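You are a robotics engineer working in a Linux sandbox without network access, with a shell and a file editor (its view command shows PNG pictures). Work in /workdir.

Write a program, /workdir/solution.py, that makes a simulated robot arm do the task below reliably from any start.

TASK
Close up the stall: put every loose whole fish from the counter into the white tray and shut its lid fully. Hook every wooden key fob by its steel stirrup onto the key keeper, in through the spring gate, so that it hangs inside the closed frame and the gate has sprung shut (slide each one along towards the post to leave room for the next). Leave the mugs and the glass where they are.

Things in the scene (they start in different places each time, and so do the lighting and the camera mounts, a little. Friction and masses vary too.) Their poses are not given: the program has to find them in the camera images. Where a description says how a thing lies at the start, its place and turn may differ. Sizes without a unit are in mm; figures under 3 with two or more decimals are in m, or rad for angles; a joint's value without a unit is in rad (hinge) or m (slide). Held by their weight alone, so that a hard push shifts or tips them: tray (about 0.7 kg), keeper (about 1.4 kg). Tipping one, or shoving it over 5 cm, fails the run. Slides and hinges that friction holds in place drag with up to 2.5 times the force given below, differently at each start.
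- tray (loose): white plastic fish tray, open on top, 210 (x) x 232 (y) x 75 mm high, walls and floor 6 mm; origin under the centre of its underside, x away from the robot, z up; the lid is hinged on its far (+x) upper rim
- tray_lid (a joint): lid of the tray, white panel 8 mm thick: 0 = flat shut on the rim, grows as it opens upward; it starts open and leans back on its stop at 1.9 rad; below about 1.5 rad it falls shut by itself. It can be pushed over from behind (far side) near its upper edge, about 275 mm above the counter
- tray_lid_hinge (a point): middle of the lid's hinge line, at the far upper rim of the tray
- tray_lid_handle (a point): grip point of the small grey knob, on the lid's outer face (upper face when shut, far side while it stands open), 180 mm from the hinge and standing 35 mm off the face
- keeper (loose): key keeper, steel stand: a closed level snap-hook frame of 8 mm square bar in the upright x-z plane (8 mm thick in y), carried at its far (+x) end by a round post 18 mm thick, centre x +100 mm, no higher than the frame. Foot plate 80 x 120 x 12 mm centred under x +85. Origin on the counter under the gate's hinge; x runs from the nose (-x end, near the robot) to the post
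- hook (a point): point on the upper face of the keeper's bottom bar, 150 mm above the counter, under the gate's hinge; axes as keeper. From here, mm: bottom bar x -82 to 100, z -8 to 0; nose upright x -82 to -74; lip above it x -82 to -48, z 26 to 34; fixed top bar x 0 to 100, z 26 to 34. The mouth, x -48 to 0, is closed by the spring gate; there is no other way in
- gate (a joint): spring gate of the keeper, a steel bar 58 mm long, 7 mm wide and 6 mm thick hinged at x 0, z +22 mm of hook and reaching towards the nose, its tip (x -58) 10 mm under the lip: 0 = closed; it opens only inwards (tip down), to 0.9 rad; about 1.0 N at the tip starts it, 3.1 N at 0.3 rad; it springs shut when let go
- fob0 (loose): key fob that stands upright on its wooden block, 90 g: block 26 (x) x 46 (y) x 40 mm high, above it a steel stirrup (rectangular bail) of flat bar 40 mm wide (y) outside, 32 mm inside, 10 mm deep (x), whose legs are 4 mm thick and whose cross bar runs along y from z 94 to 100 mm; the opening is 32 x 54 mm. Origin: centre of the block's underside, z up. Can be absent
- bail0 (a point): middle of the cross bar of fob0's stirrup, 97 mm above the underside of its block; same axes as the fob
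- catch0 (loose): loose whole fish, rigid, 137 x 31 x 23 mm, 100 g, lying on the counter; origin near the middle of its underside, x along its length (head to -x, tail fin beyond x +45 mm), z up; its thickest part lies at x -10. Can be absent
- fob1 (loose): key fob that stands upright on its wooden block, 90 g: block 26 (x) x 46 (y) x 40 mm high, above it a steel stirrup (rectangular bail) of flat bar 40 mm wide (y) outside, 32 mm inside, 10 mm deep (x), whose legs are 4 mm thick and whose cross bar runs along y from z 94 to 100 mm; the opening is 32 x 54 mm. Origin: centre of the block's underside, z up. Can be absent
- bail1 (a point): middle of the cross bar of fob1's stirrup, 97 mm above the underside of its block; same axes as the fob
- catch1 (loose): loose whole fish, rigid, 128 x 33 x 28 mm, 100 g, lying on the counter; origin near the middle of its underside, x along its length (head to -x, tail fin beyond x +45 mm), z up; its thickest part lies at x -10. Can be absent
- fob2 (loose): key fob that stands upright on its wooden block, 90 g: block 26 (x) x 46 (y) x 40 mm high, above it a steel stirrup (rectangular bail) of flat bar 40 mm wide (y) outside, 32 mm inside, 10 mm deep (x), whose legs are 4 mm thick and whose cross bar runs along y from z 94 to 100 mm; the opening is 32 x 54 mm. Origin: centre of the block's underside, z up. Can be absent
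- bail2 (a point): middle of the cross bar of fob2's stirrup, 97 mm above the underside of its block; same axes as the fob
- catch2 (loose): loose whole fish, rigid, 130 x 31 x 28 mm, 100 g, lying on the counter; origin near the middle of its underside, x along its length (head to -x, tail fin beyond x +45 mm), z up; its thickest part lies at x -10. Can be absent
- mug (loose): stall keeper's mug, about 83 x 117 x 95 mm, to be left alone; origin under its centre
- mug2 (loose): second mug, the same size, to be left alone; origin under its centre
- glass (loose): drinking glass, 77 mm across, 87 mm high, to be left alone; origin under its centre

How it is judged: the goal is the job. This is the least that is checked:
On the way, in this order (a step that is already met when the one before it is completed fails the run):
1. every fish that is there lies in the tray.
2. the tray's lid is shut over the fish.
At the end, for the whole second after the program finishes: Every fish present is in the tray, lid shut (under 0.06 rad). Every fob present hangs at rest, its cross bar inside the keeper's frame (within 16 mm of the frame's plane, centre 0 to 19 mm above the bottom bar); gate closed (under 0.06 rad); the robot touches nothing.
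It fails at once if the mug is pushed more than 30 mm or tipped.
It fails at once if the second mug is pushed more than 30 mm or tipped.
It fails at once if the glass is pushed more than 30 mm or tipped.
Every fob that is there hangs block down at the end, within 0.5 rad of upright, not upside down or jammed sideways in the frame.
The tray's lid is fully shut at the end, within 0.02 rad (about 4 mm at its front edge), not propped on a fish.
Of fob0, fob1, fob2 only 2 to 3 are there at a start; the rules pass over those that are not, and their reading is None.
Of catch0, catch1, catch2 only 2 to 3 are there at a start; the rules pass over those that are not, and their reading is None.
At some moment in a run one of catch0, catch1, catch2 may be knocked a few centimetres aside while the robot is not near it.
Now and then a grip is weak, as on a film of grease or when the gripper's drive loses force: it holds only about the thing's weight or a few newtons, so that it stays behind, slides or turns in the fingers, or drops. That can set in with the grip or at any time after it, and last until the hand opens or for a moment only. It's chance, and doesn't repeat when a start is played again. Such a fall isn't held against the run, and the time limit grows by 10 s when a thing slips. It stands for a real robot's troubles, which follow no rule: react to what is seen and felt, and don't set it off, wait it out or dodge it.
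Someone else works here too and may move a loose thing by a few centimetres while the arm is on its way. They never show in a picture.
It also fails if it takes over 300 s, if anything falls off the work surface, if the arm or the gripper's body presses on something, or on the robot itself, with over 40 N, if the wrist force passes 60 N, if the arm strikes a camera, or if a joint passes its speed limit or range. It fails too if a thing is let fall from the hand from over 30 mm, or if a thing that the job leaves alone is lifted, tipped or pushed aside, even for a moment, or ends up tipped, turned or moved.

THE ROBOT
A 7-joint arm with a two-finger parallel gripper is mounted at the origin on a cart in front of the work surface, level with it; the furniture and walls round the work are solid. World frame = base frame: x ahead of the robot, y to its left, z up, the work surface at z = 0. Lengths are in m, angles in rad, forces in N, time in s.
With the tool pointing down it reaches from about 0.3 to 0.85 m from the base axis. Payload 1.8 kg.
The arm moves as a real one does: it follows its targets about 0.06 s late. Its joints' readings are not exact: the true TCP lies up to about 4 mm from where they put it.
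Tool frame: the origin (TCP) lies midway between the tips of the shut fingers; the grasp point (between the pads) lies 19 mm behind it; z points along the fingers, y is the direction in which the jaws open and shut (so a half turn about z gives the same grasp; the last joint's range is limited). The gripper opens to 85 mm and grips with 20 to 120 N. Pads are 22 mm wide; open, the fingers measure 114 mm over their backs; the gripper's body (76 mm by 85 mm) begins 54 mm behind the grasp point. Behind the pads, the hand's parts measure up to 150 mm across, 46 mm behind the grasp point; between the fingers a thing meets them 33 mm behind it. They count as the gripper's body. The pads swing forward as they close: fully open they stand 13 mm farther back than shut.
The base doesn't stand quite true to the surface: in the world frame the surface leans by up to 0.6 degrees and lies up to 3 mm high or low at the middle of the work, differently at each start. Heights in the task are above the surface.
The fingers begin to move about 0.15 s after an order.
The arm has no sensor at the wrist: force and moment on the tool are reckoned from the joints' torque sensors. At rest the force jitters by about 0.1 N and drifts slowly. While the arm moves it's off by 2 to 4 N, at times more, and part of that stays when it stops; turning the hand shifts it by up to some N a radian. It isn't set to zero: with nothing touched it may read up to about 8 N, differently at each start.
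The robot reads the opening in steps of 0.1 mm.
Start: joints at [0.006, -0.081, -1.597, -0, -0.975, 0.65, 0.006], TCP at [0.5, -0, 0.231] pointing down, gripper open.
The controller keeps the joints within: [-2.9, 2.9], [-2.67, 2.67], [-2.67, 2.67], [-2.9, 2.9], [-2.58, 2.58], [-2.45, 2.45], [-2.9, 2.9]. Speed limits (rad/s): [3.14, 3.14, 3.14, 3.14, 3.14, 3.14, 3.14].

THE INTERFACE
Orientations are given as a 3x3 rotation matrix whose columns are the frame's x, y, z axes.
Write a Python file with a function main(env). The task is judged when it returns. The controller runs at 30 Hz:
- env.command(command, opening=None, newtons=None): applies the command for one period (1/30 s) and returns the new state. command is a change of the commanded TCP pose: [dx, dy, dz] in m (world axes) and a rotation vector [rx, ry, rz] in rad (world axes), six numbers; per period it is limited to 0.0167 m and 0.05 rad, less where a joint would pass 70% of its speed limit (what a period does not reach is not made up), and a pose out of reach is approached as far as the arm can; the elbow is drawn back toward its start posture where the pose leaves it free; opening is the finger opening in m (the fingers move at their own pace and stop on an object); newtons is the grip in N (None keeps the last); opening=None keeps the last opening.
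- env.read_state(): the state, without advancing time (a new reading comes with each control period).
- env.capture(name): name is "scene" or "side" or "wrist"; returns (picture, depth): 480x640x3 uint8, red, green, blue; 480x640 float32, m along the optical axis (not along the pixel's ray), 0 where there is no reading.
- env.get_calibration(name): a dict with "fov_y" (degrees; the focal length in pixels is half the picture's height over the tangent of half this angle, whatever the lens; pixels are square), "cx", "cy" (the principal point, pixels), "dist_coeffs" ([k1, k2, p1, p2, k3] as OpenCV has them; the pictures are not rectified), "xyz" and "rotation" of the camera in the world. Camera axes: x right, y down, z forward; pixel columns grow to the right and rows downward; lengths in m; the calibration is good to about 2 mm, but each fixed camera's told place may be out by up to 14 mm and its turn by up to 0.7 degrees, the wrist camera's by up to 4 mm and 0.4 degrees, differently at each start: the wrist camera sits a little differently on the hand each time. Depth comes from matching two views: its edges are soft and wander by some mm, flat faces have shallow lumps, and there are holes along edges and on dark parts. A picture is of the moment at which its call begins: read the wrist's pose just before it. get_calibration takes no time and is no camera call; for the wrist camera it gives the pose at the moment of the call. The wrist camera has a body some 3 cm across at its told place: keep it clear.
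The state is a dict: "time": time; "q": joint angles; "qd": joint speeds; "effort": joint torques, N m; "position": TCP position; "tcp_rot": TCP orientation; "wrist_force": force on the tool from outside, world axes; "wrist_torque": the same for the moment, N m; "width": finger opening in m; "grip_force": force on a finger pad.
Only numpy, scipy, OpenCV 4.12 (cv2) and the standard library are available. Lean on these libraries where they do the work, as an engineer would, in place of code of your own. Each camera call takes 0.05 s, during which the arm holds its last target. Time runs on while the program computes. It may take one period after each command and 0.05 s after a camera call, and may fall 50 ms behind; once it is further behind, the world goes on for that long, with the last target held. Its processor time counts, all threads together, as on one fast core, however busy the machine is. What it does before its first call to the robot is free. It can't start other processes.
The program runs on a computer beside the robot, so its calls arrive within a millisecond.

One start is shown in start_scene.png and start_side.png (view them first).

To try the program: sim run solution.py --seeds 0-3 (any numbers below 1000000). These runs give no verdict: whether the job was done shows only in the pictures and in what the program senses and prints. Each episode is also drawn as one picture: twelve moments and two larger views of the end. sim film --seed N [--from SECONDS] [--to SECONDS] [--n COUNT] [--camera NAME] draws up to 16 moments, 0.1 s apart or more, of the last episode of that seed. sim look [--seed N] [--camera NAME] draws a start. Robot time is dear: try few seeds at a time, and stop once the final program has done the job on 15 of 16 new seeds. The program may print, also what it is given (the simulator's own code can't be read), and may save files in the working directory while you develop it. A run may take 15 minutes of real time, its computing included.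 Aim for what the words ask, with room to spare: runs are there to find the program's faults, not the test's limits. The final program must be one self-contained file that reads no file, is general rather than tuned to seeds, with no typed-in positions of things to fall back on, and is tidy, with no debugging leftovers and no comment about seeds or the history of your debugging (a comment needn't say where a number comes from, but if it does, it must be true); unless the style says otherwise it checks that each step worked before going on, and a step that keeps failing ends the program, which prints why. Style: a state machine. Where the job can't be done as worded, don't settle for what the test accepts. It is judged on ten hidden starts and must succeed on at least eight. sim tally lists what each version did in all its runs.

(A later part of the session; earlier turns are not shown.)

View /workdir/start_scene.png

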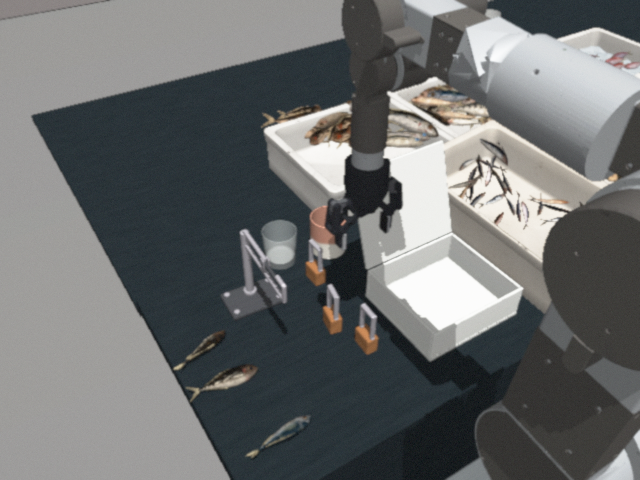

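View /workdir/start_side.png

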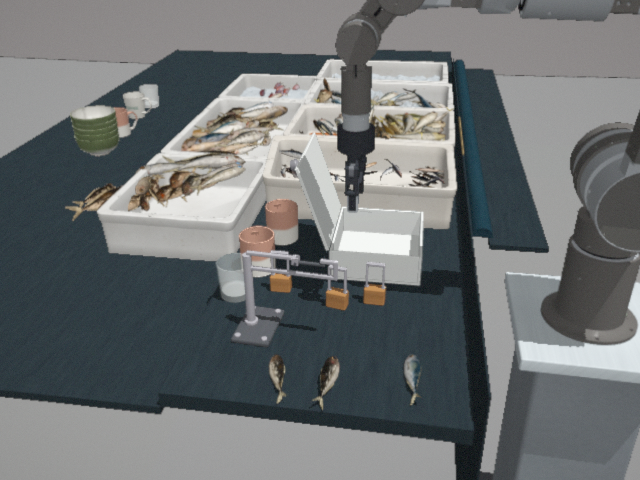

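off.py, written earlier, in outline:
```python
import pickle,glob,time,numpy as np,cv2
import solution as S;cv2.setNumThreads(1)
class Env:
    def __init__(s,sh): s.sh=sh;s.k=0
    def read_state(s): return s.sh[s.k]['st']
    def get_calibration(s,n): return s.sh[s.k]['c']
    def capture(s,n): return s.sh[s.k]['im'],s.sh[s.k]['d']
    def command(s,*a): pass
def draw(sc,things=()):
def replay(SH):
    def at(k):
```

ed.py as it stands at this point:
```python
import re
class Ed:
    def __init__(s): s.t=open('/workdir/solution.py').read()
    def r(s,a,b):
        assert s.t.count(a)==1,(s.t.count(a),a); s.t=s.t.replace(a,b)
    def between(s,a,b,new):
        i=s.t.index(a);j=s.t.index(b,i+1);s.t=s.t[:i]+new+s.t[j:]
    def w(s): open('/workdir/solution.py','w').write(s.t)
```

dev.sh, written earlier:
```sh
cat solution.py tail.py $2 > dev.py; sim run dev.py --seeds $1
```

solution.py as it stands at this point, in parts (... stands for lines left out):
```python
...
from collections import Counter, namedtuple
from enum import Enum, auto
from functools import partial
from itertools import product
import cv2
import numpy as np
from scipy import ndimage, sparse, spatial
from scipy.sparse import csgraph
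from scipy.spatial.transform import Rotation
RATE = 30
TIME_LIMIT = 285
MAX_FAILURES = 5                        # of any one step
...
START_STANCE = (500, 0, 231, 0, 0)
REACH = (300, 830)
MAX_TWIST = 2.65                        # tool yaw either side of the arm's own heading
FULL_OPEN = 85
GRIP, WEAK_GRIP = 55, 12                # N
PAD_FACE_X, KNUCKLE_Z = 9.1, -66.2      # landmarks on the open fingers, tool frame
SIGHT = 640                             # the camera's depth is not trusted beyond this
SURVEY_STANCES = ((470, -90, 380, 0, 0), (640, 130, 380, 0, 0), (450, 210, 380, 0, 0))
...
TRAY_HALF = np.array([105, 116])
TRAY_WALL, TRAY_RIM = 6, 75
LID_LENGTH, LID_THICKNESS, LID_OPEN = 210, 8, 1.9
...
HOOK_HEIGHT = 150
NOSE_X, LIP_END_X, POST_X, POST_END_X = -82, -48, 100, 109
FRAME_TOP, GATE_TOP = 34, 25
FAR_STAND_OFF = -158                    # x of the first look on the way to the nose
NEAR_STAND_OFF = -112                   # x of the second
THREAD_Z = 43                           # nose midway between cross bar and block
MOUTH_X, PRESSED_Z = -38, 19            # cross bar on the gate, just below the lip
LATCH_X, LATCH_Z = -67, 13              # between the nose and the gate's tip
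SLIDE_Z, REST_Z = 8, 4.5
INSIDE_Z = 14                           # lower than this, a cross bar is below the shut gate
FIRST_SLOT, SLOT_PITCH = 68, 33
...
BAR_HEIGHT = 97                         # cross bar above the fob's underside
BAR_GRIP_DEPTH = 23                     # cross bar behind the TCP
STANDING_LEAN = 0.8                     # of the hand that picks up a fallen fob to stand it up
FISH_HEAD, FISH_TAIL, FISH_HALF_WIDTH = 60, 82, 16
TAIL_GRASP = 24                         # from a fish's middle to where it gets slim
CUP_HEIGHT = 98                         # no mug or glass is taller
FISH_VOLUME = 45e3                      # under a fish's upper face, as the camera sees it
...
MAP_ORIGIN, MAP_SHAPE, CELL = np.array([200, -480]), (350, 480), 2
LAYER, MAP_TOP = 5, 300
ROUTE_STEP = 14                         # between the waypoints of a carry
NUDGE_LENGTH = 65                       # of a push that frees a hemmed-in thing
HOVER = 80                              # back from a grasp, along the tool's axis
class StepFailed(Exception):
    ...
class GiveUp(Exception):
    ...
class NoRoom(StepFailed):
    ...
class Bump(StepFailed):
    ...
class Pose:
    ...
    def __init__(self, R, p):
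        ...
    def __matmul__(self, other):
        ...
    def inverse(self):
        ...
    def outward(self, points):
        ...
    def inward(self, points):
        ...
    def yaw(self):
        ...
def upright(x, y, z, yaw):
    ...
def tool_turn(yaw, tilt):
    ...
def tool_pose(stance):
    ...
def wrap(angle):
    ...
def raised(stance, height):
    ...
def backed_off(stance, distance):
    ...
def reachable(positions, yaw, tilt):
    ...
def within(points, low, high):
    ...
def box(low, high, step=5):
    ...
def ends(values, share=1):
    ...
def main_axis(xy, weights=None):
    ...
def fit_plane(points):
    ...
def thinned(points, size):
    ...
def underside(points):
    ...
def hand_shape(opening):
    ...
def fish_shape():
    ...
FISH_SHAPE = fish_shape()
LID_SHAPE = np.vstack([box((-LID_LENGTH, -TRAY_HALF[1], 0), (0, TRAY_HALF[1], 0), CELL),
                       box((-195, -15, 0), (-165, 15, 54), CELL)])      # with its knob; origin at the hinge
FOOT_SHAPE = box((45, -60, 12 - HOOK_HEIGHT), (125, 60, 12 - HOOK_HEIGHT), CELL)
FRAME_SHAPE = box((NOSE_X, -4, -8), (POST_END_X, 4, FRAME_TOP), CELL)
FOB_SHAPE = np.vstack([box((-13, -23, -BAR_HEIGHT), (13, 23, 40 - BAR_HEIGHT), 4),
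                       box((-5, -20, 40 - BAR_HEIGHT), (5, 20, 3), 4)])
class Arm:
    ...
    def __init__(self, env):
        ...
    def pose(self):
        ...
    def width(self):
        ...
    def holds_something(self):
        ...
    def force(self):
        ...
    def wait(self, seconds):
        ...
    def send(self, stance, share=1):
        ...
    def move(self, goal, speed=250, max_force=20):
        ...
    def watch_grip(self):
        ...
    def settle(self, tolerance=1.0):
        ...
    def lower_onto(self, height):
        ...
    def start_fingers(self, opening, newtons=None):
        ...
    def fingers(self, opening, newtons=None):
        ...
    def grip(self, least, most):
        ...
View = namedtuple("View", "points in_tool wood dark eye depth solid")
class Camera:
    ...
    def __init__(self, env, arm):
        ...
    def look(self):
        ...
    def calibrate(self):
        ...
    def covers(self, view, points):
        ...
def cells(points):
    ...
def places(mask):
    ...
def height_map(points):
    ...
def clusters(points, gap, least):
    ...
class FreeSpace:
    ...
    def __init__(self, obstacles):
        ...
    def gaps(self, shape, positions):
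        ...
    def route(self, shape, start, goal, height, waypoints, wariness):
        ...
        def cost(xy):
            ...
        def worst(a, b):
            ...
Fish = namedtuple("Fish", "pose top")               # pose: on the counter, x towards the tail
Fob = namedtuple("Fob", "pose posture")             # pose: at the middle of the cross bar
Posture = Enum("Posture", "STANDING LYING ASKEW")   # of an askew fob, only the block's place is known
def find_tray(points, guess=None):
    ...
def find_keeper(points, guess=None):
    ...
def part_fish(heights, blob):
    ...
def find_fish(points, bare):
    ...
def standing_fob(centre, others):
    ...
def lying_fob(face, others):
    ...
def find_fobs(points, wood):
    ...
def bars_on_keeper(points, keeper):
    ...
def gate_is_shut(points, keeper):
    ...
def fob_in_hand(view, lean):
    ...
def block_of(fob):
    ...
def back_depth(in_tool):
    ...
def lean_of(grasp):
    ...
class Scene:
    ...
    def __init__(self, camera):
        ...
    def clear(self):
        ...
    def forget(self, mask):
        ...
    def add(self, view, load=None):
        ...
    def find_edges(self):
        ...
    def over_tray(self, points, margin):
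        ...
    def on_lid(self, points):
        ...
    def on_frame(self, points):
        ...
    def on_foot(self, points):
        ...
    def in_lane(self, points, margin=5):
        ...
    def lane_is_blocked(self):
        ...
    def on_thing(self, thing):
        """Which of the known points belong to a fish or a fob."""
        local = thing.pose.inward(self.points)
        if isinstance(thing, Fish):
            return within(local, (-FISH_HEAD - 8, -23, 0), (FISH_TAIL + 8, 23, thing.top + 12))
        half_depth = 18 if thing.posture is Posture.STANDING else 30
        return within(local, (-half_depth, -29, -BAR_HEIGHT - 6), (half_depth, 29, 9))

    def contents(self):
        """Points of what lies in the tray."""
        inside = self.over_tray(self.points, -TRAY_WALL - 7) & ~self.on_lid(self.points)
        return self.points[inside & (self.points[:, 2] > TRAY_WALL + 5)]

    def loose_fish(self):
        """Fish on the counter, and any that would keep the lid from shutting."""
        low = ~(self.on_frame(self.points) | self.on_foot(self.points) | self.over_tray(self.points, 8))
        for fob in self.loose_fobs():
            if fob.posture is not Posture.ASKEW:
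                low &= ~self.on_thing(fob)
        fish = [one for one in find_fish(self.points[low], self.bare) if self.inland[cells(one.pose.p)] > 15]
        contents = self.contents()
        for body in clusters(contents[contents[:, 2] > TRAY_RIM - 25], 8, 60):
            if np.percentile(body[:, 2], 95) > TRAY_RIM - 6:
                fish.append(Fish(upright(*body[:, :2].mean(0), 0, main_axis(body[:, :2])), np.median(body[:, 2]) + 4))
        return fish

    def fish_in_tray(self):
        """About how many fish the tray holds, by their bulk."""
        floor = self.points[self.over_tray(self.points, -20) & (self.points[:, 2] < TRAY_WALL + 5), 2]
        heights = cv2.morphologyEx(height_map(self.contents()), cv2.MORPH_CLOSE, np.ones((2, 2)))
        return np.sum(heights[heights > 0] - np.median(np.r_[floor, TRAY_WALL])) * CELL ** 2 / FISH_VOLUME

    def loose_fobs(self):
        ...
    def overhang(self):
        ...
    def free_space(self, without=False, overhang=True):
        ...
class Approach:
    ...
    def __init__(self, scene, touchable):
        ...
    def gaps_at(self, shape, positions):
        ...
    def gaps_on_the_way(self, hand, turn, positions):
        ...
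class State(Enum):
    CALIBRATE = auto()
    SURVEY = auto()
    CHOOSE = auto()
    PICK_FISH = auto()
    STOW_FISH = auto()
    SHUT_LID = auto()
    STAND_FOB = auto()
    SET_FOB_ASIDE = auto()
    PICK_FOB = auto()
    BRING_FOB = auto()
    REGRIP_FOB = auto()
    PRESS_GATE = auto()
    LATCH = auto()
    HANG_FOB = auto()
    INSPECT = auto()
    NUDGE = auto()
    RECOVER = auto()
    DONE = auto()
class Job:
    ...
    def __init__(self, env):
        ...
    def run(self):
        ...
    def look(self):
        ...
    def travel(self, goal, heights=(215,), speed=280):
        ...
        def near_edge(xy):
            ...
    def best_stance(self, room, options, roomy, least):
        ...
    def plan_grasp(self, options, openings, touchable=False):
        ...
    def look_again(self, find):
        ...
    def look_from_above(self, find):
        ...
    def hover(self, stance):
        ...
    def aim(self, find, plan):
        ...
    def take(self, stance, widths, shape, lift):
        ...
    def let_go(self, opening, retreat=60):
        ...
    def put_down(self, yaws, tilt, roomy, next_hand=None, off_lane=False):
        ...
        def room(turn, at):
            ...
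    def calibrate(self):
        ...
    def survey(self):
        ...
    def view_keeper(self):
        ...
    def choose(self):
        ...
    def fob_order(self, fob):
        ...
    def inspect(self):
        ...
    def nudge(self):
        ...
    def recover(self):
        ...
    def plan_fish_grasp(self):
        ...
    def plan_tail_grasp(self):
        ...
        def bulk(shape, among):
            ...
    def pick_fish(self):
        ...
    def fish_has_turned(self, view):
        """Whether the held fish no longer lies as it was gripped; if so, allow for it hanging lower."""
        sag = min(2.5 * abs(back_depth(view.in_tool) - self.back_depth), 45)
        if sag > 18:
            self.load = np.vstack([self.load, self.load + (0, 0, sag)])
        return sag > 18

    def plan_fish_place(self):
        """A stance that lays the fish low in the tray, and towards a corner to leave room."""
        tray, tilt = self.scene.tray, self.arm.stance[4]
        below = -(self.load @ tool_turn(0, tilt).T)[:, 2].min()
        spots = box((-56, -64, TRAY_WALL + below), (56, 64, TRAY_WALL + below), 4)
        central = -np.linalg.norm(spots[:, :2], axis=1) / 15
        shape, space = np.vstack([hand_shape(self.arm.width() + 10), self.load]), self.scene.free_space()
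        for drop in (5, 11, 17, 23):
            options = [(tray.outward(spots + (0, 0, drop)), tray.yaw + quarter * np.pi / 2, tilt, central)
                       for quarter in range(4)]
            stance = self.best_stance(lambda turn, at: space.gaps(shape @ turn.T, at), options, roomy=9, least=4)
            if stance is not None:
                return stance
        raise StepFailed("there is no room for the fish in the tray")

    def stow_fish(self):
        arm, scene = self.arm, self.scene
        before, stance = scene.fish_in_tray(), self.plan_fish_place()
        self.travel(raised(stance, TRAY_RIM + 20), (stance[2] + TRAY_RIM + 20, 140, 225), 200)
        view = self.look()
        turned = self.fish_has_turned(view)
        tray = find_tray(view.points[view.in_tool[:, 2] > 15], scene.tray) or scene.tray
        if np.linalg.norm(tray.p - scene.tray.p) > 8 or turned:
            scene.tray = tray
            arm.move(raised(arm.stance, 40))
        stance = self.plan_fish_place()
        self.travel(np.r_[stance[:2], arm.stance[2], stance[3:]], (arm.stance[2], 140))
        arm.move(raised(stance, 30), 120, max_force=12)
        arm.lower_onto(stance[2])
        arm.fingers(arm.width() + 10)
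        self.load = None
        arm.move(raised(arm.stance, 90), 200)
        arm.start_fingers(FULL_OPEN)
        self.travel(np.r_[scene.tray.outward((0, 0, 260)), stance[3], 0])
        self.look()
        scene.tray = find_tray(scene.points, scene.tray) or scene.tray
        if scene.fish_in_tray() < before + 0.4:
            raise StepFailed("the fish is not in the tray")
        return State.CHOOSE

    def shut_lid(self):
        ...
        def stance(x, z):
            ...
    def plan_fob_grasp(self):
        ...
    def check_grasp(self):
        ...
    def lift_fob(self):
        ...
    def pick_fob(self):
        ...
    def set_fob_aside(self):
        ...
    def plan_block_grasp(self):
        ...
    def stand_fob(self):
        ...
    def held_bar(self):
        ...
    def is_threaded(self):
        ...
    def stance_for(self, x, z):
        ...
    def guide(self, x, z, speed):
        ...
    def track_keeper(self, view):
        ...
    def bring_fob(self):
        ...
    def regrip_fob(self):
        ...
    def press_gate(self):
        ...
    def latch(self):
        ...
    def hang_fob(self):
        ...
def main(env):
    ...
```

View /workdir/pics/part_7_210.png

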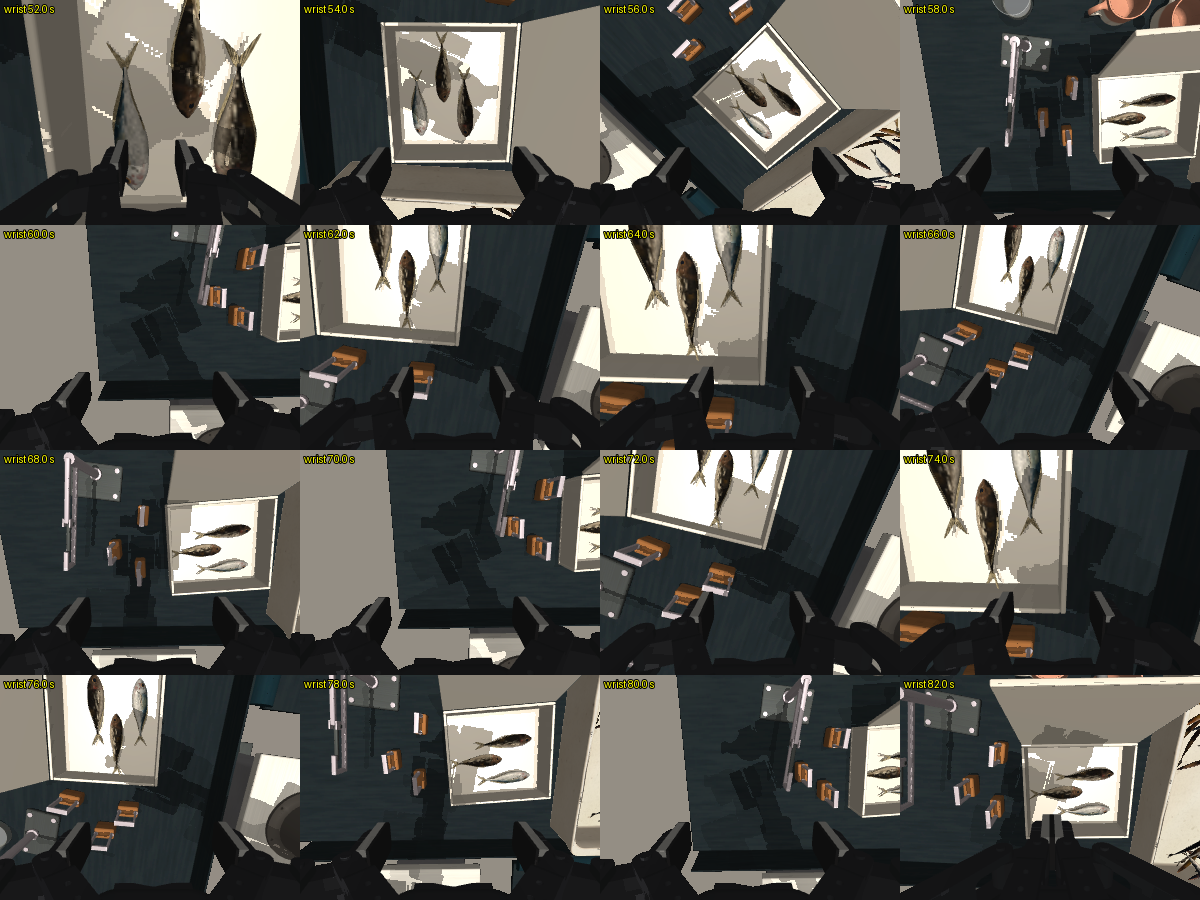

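```bash
cd /workdir && grep -E "^seed [0-9]+:|tag" o3.txt | paste - - | awk '{print $2,$NF}' | tr -d : > tags.txt; cat > t8.py <<'E'
from off import *
for line in open('tags.txt'):
    seed,tag=map(int,line.split())
    SH=load(tag);j,at=replay(SH);sc=j.scene
    for k in (3,4,5): sc.add(at(k))
    sc.find_edges();sc.tray=S.find_tray(sc.points);t0=sc.tray;t1=S.find_tray(sc.points,t0)
    c=sc.contents();c=c[c[:,2]>50]
    loc=sc.tray.inward(c)
    print(seed,t0.p[:2],round(t0.yaw,2),t1.p[:2]-t0.p[:2],len(c),[(len(b),sc.tray.inward(b.mean(0)).round(),np.ptp(sc.tray.inward(b),axis=0).round()) for b in S.clusters(c,8,20)] if len(c) else '')
E
python3 t8.py
```

```text
109 [ 496.64 -188.15] -0.04 [0. 0.] 0 
110 [ 491.94 -164.93] 0.01 [0. 0.] 0 
200 [ 448.82 -156.11] -0.06 [0. 0.] 0 
201 [ 508.67 -183.88] 0.03 [0. 0.] 0 
202 [ 488.46 -177.9 ] 0.06 [0. 0.] 0 
203 [ 477.23 -173.25] -0.06 [-0.05 -1.  ] 0 
204 [ 479.1  -172.23] -0.11 [0. 0.] 0 
205 [ 469.86 -191.07] -0.07 [0. 0.] 0 
206 [ 452. -194.] 0.0 [0. 0.] 0 
207 [ 502.16 -176.86] 0.02 [0. 0.] 0 
208 [ 495.86 -165.9 ] 0.02 [0. 0.] 0 
209 [ 478.8  -181.84] 0.04 [0. 0.] 0 
210 [ 490.39 -185.74] 0.08 [0. 0.] 0 
211 [ 434.6  -178.77] 0.04 [0. 0.] 0 
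212 [ 446.99 -128.84] 0.08 [0. 0.] 0 
213 [ 475.02 -152.12] -0.02 [0. 0.] 0 
214 [ 469.66 -171.91] 0.11 [0. 0.] 0 
215 [ 471.23 -160.75] 0.06 [0. 0.] 0 
216 [ 500.15 -159.85] 0.03 [0. 0.] 0 
217 [ 499. -167.] 0.12 [0. 0.] 0 
218 [ 511.   -152.84] 0.04 [0. 0.] 0 
219 [ 488.01 -179.12] 0.12 [0. 0.] 0
```

```bash
cd /workdir && cat > t8.py <<'E'
from off import *
for line in open('tags.txt'):
    seed,tag=map(int,line.split())
    SH=load(tag);j,at=replay(SH);sc=j.scene
    for k in (5,4,3): sc.add(at(k))
    sc.find_edges();sc.tray=S.find_tray(sc.points);sc.keeper=S.find_keeper(sc.points[~sc.on_lid(sc.points)])
    c=sc.contents();c=c[c[:,2]>50]
    print(seed,len(c),[(len(b),sc.tray.inward(b.mean(0)).round(),np.ptp(sc.tray.inward(b),axis=0).round()) for b in S.clusters(c,8,20)] if len(c) else '',[(f.pose.p[:2].round(),round(f.top)) for f in sc.loose_fish() if f.pose.p[1]<150],len(sc.loose_fish()))
E
python3 t8.py; cat > short.py <<'E'

def SETUP(job,rec):
    ch=job.choose
    def choose():
        sc=job.scene
        r=ch()
        if r is State.SHUT_LID or (r is State.PICK_FISH and (job.target.pose.p[1]<150 or (rec.tag==35376 and job.target.pose.p[0]>600))):
            print(job.target.pose.p,job.target.top)
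            if rec.tag==35376: job.look_from_above(sc.loose_fish)
            pickle.dump((sc.points,sc.wood,sc.bare,sc.keeper.R,sc.keeper.p,sc.tray.R,sc.tray.p),open('d/e_%d.pkl'%rec.tag,'wb'));raise GiveUp('short')
        return r
    job.choose=choose
E
mkdir -p d2; cp d/r_* d2/; sh dev.sh 210,214 short.py > o4.txt; cut -c1-200 o4.txt
```

```text
109 17 [] [] 3
110 1 [] [] 3
200 11 [] [] 3
201 17 [] [] 2
202 4 [] [] 2
203 2 [] [] 2
204 7 [] [] 3
205 8 [] [] 3
206 9 [] [] 2
207 3 [] [] 2
208 1 [] [] 3
209 17 [] [] 2
210 37 [(27, array([-92.,  78.,  59.]), array([ 1., 15., 18.]))] [] 3
211 10 [] [] 3
212 1 [] [] 3
213 2 [] [] 3
214 11 [] [] 3
215 7 [] [] 3
216 1 [] [] 2
217 12 [] [] 3
218 12 [] [] 3
219 6 [] [] 2
seed 210: ran (60.25 s, 3.05 s of it while the program computed)
  peaks (forces smoothed over 0.04 s; joint_speed as a share of its limit): {'wrist_N': 11.46, 'joint_speed': 0.37}; upsets: ['catch0 was moved 23 mm at 8.4 s', 'catch1 knocked at 45.2 s']
  printed:
    tag 36707
    0.1 #0 calibrate 
    2.5 #3 survey 
    6.1 #6 choose [406.01 286.56   0.  ] 22.884356
    6.1 #6 pick_fish [407.67 288.26  49.     1.46   0.  ] 24.5 None
    12.3 #8 stow_fish 0.93
    21.0 #10 choose [485.56 286.12   0.  ] 22.93279
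    21.0 #10 pick_fish [485.82 283.52  49.     1.56   0.  ] 26.4 None
    26.9 #12 stow_fish 1.97
    35.9 #14 choose [653.18 243.41   0.  ] 21.408916
    36.0 #14 pick_fish [653.87 242.5   49.     1.87   0.  ] 26.2 None
    42 s, STOW_FISH: there is no room for the fish in the tray
    47.8 #17 recover 
    52.5 #17 survey 
    58.9 #20 choose [333.35 -39.49   0.  ] 24.387175
    [333.35 -39.49   0.  ] 24.387175
    Stopped at CHOOSE: short.
    dips []
    real 177 captures 20 18
seed 214: ran (43.0 s, 2.85 s of it while the program computed)
  peaks (forces smoothed over 0.04 s; joint_speed as a share of its limit): {'wrist_N': 4.32, 'joint_speed': 0.61}; upsets: ['catch0 was moved 24 mm at 7.9 s', 'catch2 knocked at 23.3 s']
  printed:
    tag 35376
    0.1 #0 calibrate 
    2.5 #3 survey 
    6.1 #6 choose [419.88 274.09   0.  ] 23.31406
    6.1 #6 pick_fish [434.95 279.81  49.    -1.34   0.  ] 21.7 None
    13.5 #9 stow_fish 1.05
    21.4 #11 choose [501.54 296.64   0.  ] 24.557413
    21.6 #11 pick_fish [460.58 298.06  49.    -1.68   0.  ] 26.9 None
    29.8 #14 stow_fish 1.96
    38.5 #16 choose [666.18 254.97   0.  ] 22.02556
    [666.18 254.97   0.  ] 22.02556
    Stopped at CHOOSE: short.
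    dips []
    real 118 captures 17 14
seed 210 drawn, picture: /workdir/pics/film_77_210.png
seed 214 drawn, picture: /workdir/pics/film_77_214.png
2 run
```

```bash
cd /workdir && python3 - <<'E'
from off import *
SH=load(36707);print([(k,s['state']) for k,s in enumerate(SH)])
S2=load(35376)
cv2.imwrite('a.png',np.vstack([np.hstack([SH[13]['im'],SH[16]['im']]),np.hstack([SH[17]['im'],S2[-1]['im']])])[:,:,::-1])
L=np.load('d/l_36707.npy');m=(L[:,0]>41)&(L[:,0]<53);print(L[m][::12,:9]*[1,1e3,1e3,1e3,1,1,1,1e3,1])
E
```

View /workdir/a.png

```text
[(0, 'calibrate'), (1, 'calibrate'), (2, 'calibrate'), (3, 'survey'), (4, 'survey'), (5, 'survey'), (6, 'pick_fish'), (7, 'pick_fish'), (8, 'stow_fish'), (9, 'stow_fish'), (10, 'pick_fish'), (11, 'pick_fish'), (12, 'stow_fish'), (13, 'stow_fish'), (14, 'pick_fish'), (15, 'pick_fish'), (16, 'stow_fish'), (17, 'survey'), (18, 'survey'), (19, 'survey')]
[[  41.02  654.96  242.77    6.66    1.13   -1.77    1.19   26.22   53.39]
 [  41.42  648.19  240.17   14.51   -1.54   -2.39   -4.61   26.22   53.05]
 [  41.83  654.29  242.68   53.12   -0.31   -2.36   -3.31   26.22   53.07]
 [  42.66  651.14  241.44   68.89    0.26   -0.19   -3.42   26.22   53.06]
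 [  43.06  654.01  243.26  125.72    0.67   -3.3    -2.68   26.22   53.1 ]
 [  43.46  607.7   235.96  127.31    1.56   -0.9    -2.64   26.22   53.08]
 [  43.86  504.31  219.8   128.97   -0.8     0.39   -0.24   26.22   53.09]
 [  44.26  461.53  212.43  126.28    2.92   -1.98   -1.25   26.22   53.07]
 [  44.66  446.21  197.81  123.93    2.18   -0.39   -1.31   26.22   53.07]
 [  45.06  432.42  182.69  123.72    0.84    1.11   -0.2    26.22   53.07]
 [  45.46  398.91  138.8   124.01    0.5    -1.25   -2.75   26.22   53.08]
 [  45.86  395.2   115.05  124.13   -0.71    0.15    0.23   26.22   53.09]
 [  46.26  417.4    34.08  121.86   -2.41   -0.23   -1.82   26.22   53.08]
 [  46.66  450.74  -72.09  122.15   -0.26   -2.14   -1.07   26.22   53.08]
 [  47.06  476.65 -152.99  122.23   -0.56   -1.34   -2.85   26.22   53.08]
 [  47.85  485.28 -167.44  125.4     1.22   -0.65   -1.2    26.22   53.08]
 [  48.34  485.47 -167.48  126.6     0.25   -0.35   -2.17   26.22   53.07]
 [  48.74  479.51 -161.24  137.48    1.81   -4.71   -1.19   26.22   53.08]
 [  49.14  424.64 -117.38  136.33    3.76   -2.96   -1.2    26.22   53.08]
 [  49.54  360.68  -65.45  136.22   -0.17   -1.62   -1.74   26.22   53.09]
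 [  49.94  326.87  -38.13  134.62    0.37   -2.02   -0.99   26.22   53.09]
 [  50.34  325.34  -38.7    85.91   -0.51   -0.99   -0.77   26.22   53.08]
 [  50.74  325.02  -38.99   31.     -1.08   -0.39   -1.25   26.22   53.06]
 [  51.14  326.48  -39.92   14.77    0.36    0.06   -0.94   26.22   53.08]
 [  51.54  327.14  -40.1     8.16   -3.27   -0.57   13.21   26.22   56.22]
 [  51.94  327.49  -40.12    7.38    1.34   -1.64   -0.1    44.18    0.  ]
 [  52.34  326.69  -40.08   45.49    0.51   -0.73   -2.48   44.18    0.  ]
 [  52.74  322.69  -39.64   70.72   -1.31   -0.2    -1.45   50.06    0.  ]]
```

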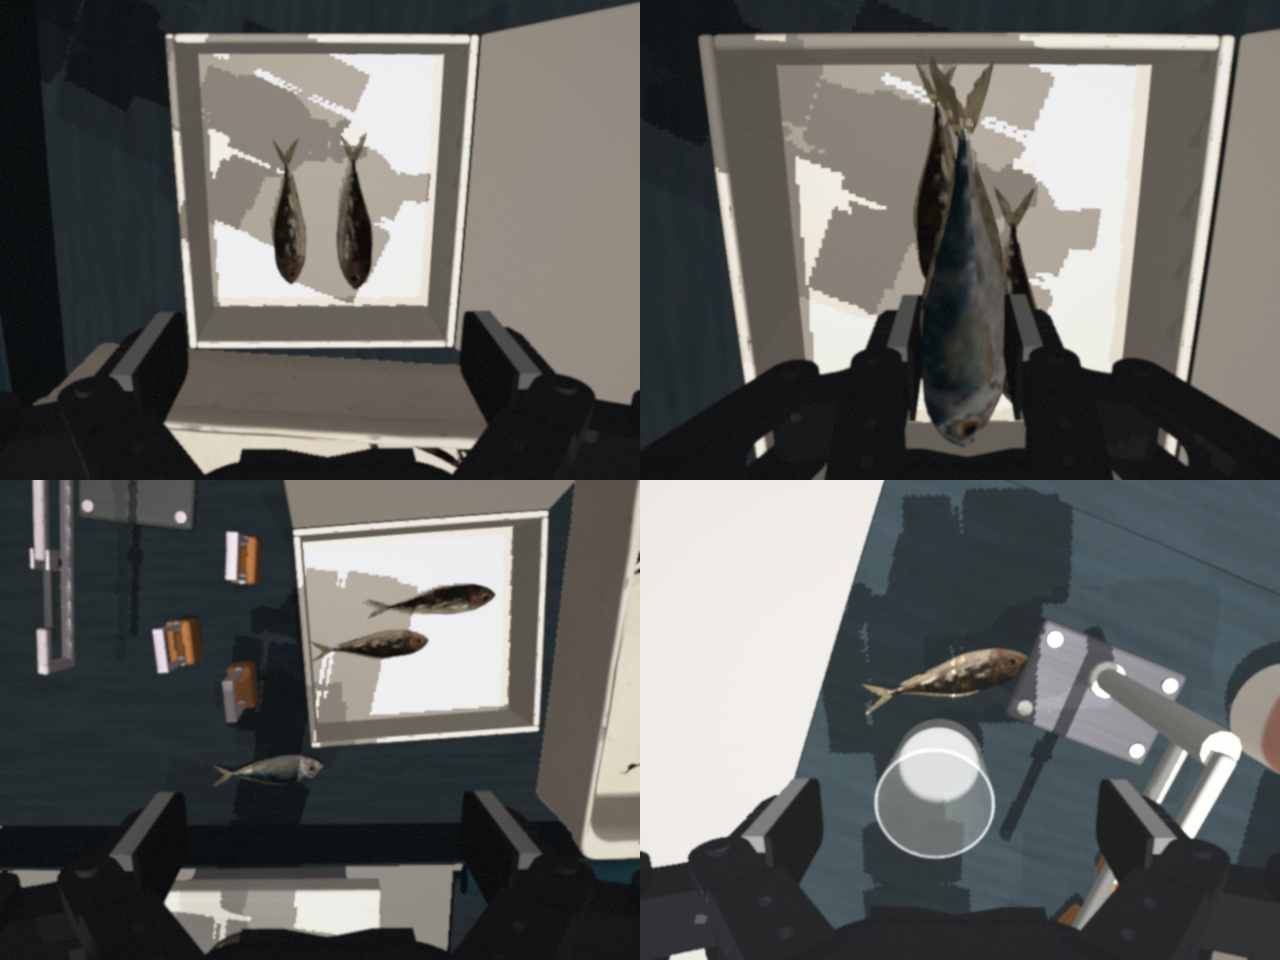

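```bash
cd /workdir && cat > t9.py <<'E'
from off import *
import sys
SH=load(36707);j,at=replay(SH);sc=j.scene
for k in (3,4,5): sc.add(at(k))
at(6);sc.find_edges()
for k in (9,13,14): sc.add(at(k))
f=[x for x in sc.loose_fish() if x.pose.p[0]>600][0]
st=np.array([653.87,242.5,4,1.87,0]);sc.forget(sc.on_thing(f));j.load=S.tool_pose(st).inward(f.pose.outward(S.FISH_SHAPE));j.arm.stance=st
at(15);print(j.plan_fish_place(),sc.tray.p)
V=[draw(sc)[250:600,500:850]]
sc.add(at(16),j.load);V.append(draw(sc)[250:600,500:850])
try: t=time.time();print(j.plan_fish_place(),time.time()-t)
except Exception as x: print(x)
SH=load(35376);j,at=replay(SH);sc=j.scene;at(len(SH)-1)
sc.points,sc.wood,sc.bare,kR,kp,tR,tp=pickle.load(open('d/e_35376.pkl','rb'));sc.find_edges();sc.keeper=S.Pose(kR,kp);sc.tray=S.Pose(tR,tp)
fi=sc.loose_fish();print(fi[0].pose.p,fi[0].pose.yaw)
V.append(draw(sc,[x.pose for x in fi])[80:430,100:450])
cv2.imwrite('a.png',cv2.resize(np.hstack(V),None,fx=1.4,fy=1.4))
E
python3 t9.py
```

View /workdir/a.png

```text
[ 486.8  -167.97   27.      1.65    0.  ] [ 488.4 -187.9    0. ]
there is no room for the fish in the tray
[669.58 251.45   0.  ] 2.193465263511209
```

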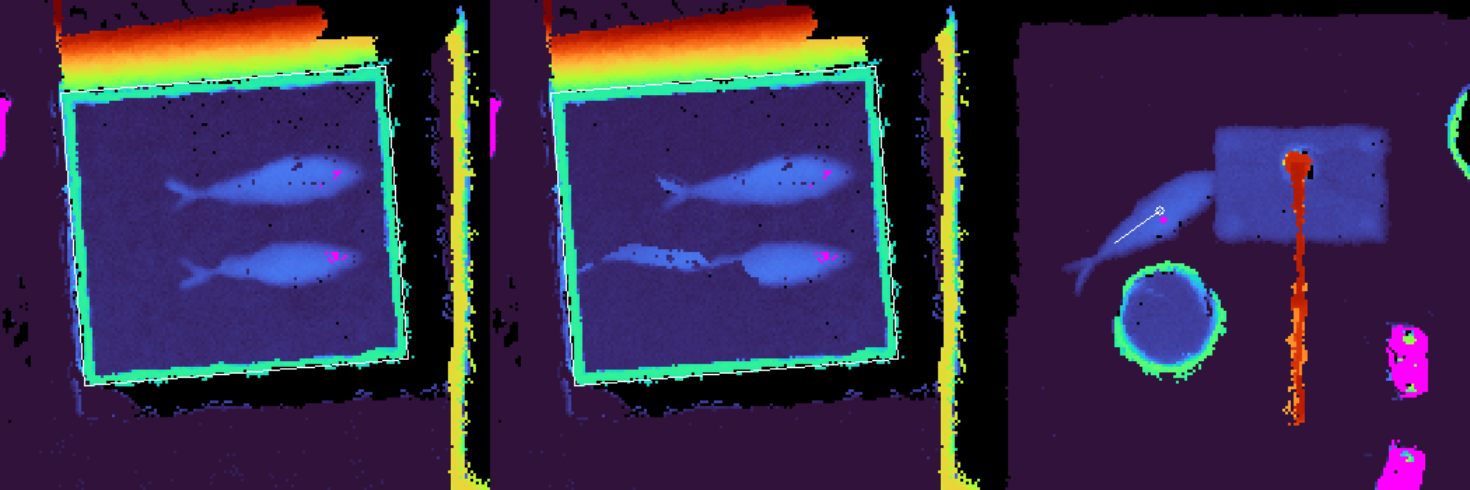

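```bash
cd /workdir && cp solution.py keep/v13.py && python3 - <<'E'
from ed import *
e=Ed()
e.r('''        contents = self.contents()
        for body in clusters(contents[contents[:, 2] > TRAY_RIM - 25], 8, 60):
            if np.percentile(body[:, 2], 95) > TRAY_RIM - 6:
''','''        high = self.points[self.in_tray(clear_of_walls=15) & (self.points[:, 2] > TRAY_RIM - 25)]
        for body in clusters(high, 8, 60):
            if np.percentile(body[:, 2], 95) > TRAY_RIM - 6 and len(thinned(body[:, :2], CELL)) > 60:
''')
e.between('''    def contents(self):''','''    def loose_fish''','''    def in_tray(self, clear_of_walls=7):
        """Which of the known points belong to what lies in the tray."""
        inside = self.over_tray(self.points, -TRAY_WALL - clear_of_walls) & ~self.on_lid(self.points)
        return inside & (self.points[:, 2] > TRAY_WALL + 5)

''')
e.r("height_map(self.contents()), cv2","height_map(self.points[self.in_tray()]), cv2")
e.between('''    def plan_fish_place(self):''','''    def stow_fish''','''    def plan_fish_place(self):
        """A stance that lays the fish low in the tray, and towards a corner to leave room.

        Where no gap is left, it is the place where the fish comes to rest lowest on the others.
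        """
        scene, tilt = self.scene, self.arm.stance[4]
        below = -(self.load @ tool_turn(0, tilt).T)[:, 2].min()
        spots = box((-56, -64, TRAY_WALL + below), (56, 64, TRAY_WALL + below), 4)
        yaws = scene.tray.yaw + np.arange(4) * np.pi / 2
        shape = np.vstack([hand_shape(self.arm.width() + 10), self.load])

        def best(space, height, penalties):
            positions = scene.tray.outward(spots + (0, 0, height))
            options = [(positions, yaw, tilt, penalties(positions, yaw)) for yaw in yaws]
            return self.best_stance(lambda turn, at: space.gaps(shape @ turn.T, at), options, roomy=9, least=4)

        def central(positions, _):
            return -np.linalg.norm(positions[:, :2] - scene.tray.p[:2], axis=1) / 15

        def piled(positions, yaw):
            footprint = positions[:, None] + underside(self.load @ tool_turn(yaw, tilt).T)
            return 4 * height_map(scene.points[scene.in_tray()])[cells(footprint)].mean(1)

        space = scene.free_space()
        for height in (5, 11, 17, 23):
            stance = best(space, height, central)
            if stance is not None:
                return stance
        stance = best(scene.free_space(without=scene.in_tray()), 17, piled)
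        if stance is None:
            raise StepFailed("there is no room for the fish in the tray")
        return stance

''')
e.w()
E
sed -i 's/sc.contents()/sc.points[sc.in_tray()]/' t8.py
cat >> t9.py <<'E'
j.target=fi[0];j.arm.stance=np.array([669,251,215,.36,0.])
ap=S.Approach(sc,sc.on_thing(j.target));bf=S.Approach(sc,False);fish=fi[0]
print('grasps')
for op in (42,36,28):
  hand=S.hand_shape(op)
  for tilt in (0,.25,.5,.8,-.25,-.5,-.8):
    sh=np.arange(-32,57,8);yaw=S.wrap(fish.pose.yaw)
    tips=fish.pose.outward(np.c_[sh,0*sh,0*sh+4])+S.tool_turn(yaw,tilt)[:,2]*(10,10,0)+(0,0,8*abs(tilt))
    print(op,tilt,ap.gaps_on_the_way(hand,S.tool_turn(yaw,tilt),tips))
print('rakes');hand=S.hand_shape(0)
body=sc.points[sc.on_thing(fish)&S.within(sc.points[:,2:],(10,),(50,))];centre=np.r_[body[:,:2].mean(0),0];outline=(body-centre)*(1,1,0)+(0,0,15)
for heading in np.arange(-np.pi,np.pi,np.pi/8):
    fr=S.upright(*centre,heading);ahead,aside,_=fr.inward(body).T;end=fr.outward((65,0,0))
    g=ap.below.gaps(outline,np.linspace(centre,end,6)[1:]).min();r=[]
    for off in (0,-20,20):
      start=fr.outward((np.min(ahead[abs(aside-off)<18],initial=-13)-23,off,0))
      for lean in (0,.4,.75,-.3,-.6):
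        yaw,tilt=heading,-lean;turn=S.tool_turn(yaw,tilt);p=start[None]+(0,0,7+8*abs(lean))
        q=bf.gaps_on_the_way(hand,turn,p)[0]
        if q>=3:r.append((off,lean,q))
    print(round(heading,2),g,sc.inland[S.cells(end)].round(),r)
E
python3 t9.py
```

```text
[ 486.8  -167.97   27.      1.65    0.  ] [ 488.4 -187.9    0. ]
[ 487.12 -171.96   27.      1.65    0.  ] 0.9441900253295898
[669.58 251.45   0.  ] 2.193465263511209
grasps
42 0 [0. 0. 0. 0. 0. 0. 0. 0. 0. 0. 0. 0.]
42 0.25 [0. 0. 0. 0. 0. 0. 0. 0. 0. 0. 0. 0.]
42 0.5 [0. 0. 0. 0. 0. 0. 0. 0. 0. 0. 0. 0.]
42 0.8 [0. 0. 0. 0. 0. 0. 0. 0. 0. 0. 0. 0.]
42 -0.25 [0. 0. 0. 0. 0. 0. 0. 0. 0. 0. 0. 0.]
42 -0.5 [0. 0. 0. 0. 0. 0. 0. 0. 0. 0. 0. 0.]
42 -0.8 [0. 0. 0. 0. 0. 0. 0. 0. 0. 0. 0. 0.]
36 0 [0. 0. 0. 0. 0. 0. 0. 0. 0. 0. 0. 0.]
36 0.25 [0. 0. 0. 0. 0. 0. 0. 0. 0. 0. 0. 0.]
36 0.5 [0. 0. 0. 0. 0. 0. 0. 0. 0. 0. 0. 0.]
36 0.8 [0. 0. 0. 0. 0. 0. 0. 0. 0. 0. 0. 0.]
36 -0.25 [0. 0. 0. 0. 0. 0. 0. 0. 0. 0. 0. 0.]
36 -0.5 [0. 0. 0. 0. 0. 0. 0. 0. 0. 0. 0. 0.]
36 -0.8 [0. 0. 0. 0. 0. 0. 0. 0. 0. 0. 0. 0.]
28 0 [0. 0. 0. 0. 0. 0. 0. 0. 0. 0. 0. 0.]
28 0.25 [0. 0. 0. 0. 0. 0. 0. 0. 0. 0. 0. 0.]
28 0.5 [0. 0. 0. 0. 0. 0. 0. 0. 0. 0. 0. 0.]
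28 0.8 [0. 0. 0. 0. 0. 0. 0. 0. 0. 0. 0. 0.]
28 -0.25 [0. 0. 0. 0. 0. 0. 0. 0. 0. 0. 0. 0.]
28 -0.5 [0. 0. 0. 0. 0. 0. 0. 0. 0. 0. 0. 0.]
28 -0.8 [0. 0. 0. 0. 0. 0. 0. 0. 0. 0. 0. 0.]
rakes
-3.14 0.0 117.0 [(0, 0, np.float64(12.0)), (0, 0.4, np.float64(13.0)), (0, 0.75, np.float64(14.0)), (0, -0.3, np.float64(10.0)), (-20, 0, np.float64(13.0)), (-20, 0.4, np.float64(15.0)), (-20, 0.75, np.float64(21.0)), (-20, -0.3, np.float64(11.0)), (20, 0, np.float64(10.0)), (20, 0.4, np.float64(11.0)), (20, 0.75, np.float64(20.0)), (20, -0.3, np.float64(10.0))]
-2.75 0.0 141.0 [(0, 0, np.float64(12.0)), (0, 0.4, np.float64(13.0)), (0, 0.75, np.float64(19.0)), (0, -0.3, np.float64(4.0)), (-20, 0, np.float64(13.0)), (-20, 0.4, np.float64(16.0)), (-20, 0.75, np.float64(21.0)), (-20, -0.3, np.float64(3.0)), (20, 0, np.float64(8.0)), (20, 0.4, np.float64(11.0)), (20, 0.75, np.float64(15.0)), (20, -0.3, np.float64(4.6906800809103455))]
-2.36 0.0 159.0 [(0, 0, np.float64(13.0)), (0, 0.4, np.float64(14.0)), (0, 0.75, np.float64(21.0)), (-20, 0, np.float64(11.0)), (-20, 0.4, np.float64(11.0)), (-20, 0.75, np.float64(18.0)), (20, 0, np.float64(12.0)), (20, 0.4, np.float64(14.0)), (20, 0.75, np.float64(21.0))]
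-1.96 0.0 153.0 [(0, 0, np.float64(8.0)), (0, 0.4, np.float64(13.0)), (0, 0.75, np.float64(21.0)), (-20, 0, np.float64(5.0)), (-20, 0.4, np.float64(16.0)), (-20, 0.75, np.float64(22.0)), (20, 0, np.float64(11.0)), (20, 0.4, np.float64(16.0)), (20, 0.75, np.float64(23.0))]
-1.57 0.0 130.0 [(0, 0, np.float64(3.0)), (0, 0.4, np.float64(16.0)), (0, 0.75, np.float64(19.0)), (-20, 0.4, np.float64(12.0)), (-20, 0.75, np.float64(15.0)), (20, 0, np.float64(11.0)), (20, 0.4, np.float64(14.0)), (20, 0.75, np.float64(18.0))]
-1.18 0.0 105.0 [(0, 0.4, np.float64(13.0)), (0, 0.75, np.float64(23.0)), (-20, 0.4, np.float64(12.0)), (-20, 0.75, np.float64(19.0)), (20, 0, np.float64(8.0)), (20, 0.4, np.float64(11.0)), (20, 0.75, np.float64(18.0)), (20, -0.3, np.float64(6.0))]
-0.79 0.0 85.0 [(0, 0.4, np.float64(3.0)), (0, 0.75, np.float64(19.0)), (20, 0.4, np.float64(11.0)), (20, 0.75, np.float64(21.0))]
-0.39 0.0 71.0 []
0.0 0.0 65.0 []
0.39 0.0 71.0 []
0.79 2.0 69.0 []
1.18 7.0 55.0 []
1.57 7.0 53.0 []
1.96 3.0 57.0 []
2.36 0.0 71.0 [(-20, 0, np.float64(4.0)), (-20, 0.4, np.float64(5.0)), (-20, 0.75, np.float64(13.0))]
2.75 0.0 94.0 [(0, 0, np.float64(8.0)), (0, 0.4, np.float64(10.0)), (0, 0.75, np.float64(18.0)), (0, -0.3, np.float64(8.0)), (-20, 0, np.float64(11.0)), (-20, 0.4, np.float64(12.0)), (-20, 0.75, np.float64(12.0)), (-20, -0.3, np.float64(12.0)), (20, 0.75, np.float64(10.0))]
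```

```bash
cd /workdir && awk 'length>120' solution.py; cat > short.py <<'E'

def SETUP(job,rec):
    ch=job.choose
    def choose():
        if not job.scene.lid_open: raise GiveUp('short')
        return ch()
    job.choose=choose
E
sed 's/for height in (5, 11, 17, 23):/for height in ((5, 11, 17, 23) if scene.fish_in_tray() < 1.5 else ()):/' solution.py | cat - tail.py short.py > dev.py; rm -f d/r_*; sim run dev.py --seeds 210,104 > o5.txt; cut -c1-200 o5.txt; sim tally | tail -2; python3 - <<'E'
from off import *
import re
V=[]
for tag in re.findall(r'tag (\d+)',open('o5.txt').read()):
    SH=load(int(tag));V.append([s for s in SH if s['state']=='stow_fish'][-1]['im'])
cv2.imwrite('a.png',np.hstack(V)[:,:,::-1])
E
```

View /workdir/a.png

```text
seed 210: ran (70.53 s, 2.67 s of it while the program computed)
  peaks (forces smoothed over 0.04 s; joint_speed as a share of its limit): {'wrist_N': 4.28, 'joint_speed': 0.43}; upsets: ['catch0 was moved 23 mm at 8.3 s', 'catch1 knocked at 45.2 s']
  printed:
    tag 36707
    0.0 #0 calibrate 
    2.5 #3 survey 
    6.1 #6 choose [406.02 286.17   0.  ] 22.99225
    6.1 #6 pick_fish [408.06 288.02  49.     1.47   0.  ] 24.6 None
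    12.0 #8 stow_fish 0.87
    21.2 #10 choose [485.7  285.97   0.  ] 23.014105
    21.3 #10 pick_fish [486.13 283.64  49.     1.57   0.  ] 26.4 None
    27.4 #12 stow_fish 2.01
    36.4 #14 choose [653.3  243.47   0.  ] 20.989605
    36.4 #14 pick_fish [654.17 242.28  49.     1.87   0.  ] 26.3 None
    42.4 #16 stow_fish 3.01
    52.3 #18 choose [654.17 242.28   0.  ] 20.171833
    52.4 #18 survey 
    58.1 #21 choose [654.17 242.28   0.  ] 20.171833
    58.1 #21 shut_lid 
    64.7 #23 survey 
    Stopped at CHOOSE: short.
    dips []
    real 282 captures 26 38
seed 104: ran (71.73 s, 3.17 s of it while the program computed)
  peaks (forces smoothed over 0.04 s; joint_speed as a share of its limit): {'wrist_N': 4.1, 'joint_speed': 0.41}; upsets: ['catch0 knocked at 31.0 s']
  printed:
    tag 37177
    0.1 #0 calibrate 
    2.5 #3 survey 
    6.0 #6 choose [407.62 292.01   0.  ] 22.840181
    6.0 #6 pick_fish [411.37 292.59  49.     1.52   0.  ] 26.8 None
    12.1 #8 stow_fish 0.94
    20.5 #10 choose [508.88 286.78   0.  ] 22.855589
    20.6 #10 pick_fish [509.51 285.2   49.     1.74   0.  ] 24.3 None
    26.6 #12 stow_fish 1.75
    36.3 #14 choose [606.24 292.32   0.  ] 23.259445
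    36.4 #14 pick_fish [654.76 287.42  49.     1.07   0.  ] 26.3 None
    43.7 #17 stow_fish 2.77
    53.6 #19 choose [654.76 287.42   0.  ] 22.642523
    53.7 #19 survey 
    59.3 #22 choose [654.76 287.42   0.  ] 22.642523
    59.4 #22 shut_lid 
    65.9 #24 survey 
    Stopped at CHOOSE: short.
    dips []
    real 269 captures 27 32
seed 104 drawn, picture: /workdir/pics/film_79_104.png
seed 210 drawn, picture: /workdir/pics/film_79_210.png
2 run
version 15, dev.py: 2 runs, on seeds 104,210; peak wrist force 4 N, highest fall 13 mm, largest shift of a thing to be left alone 0 mm
The program as it stands hasn't run.
```

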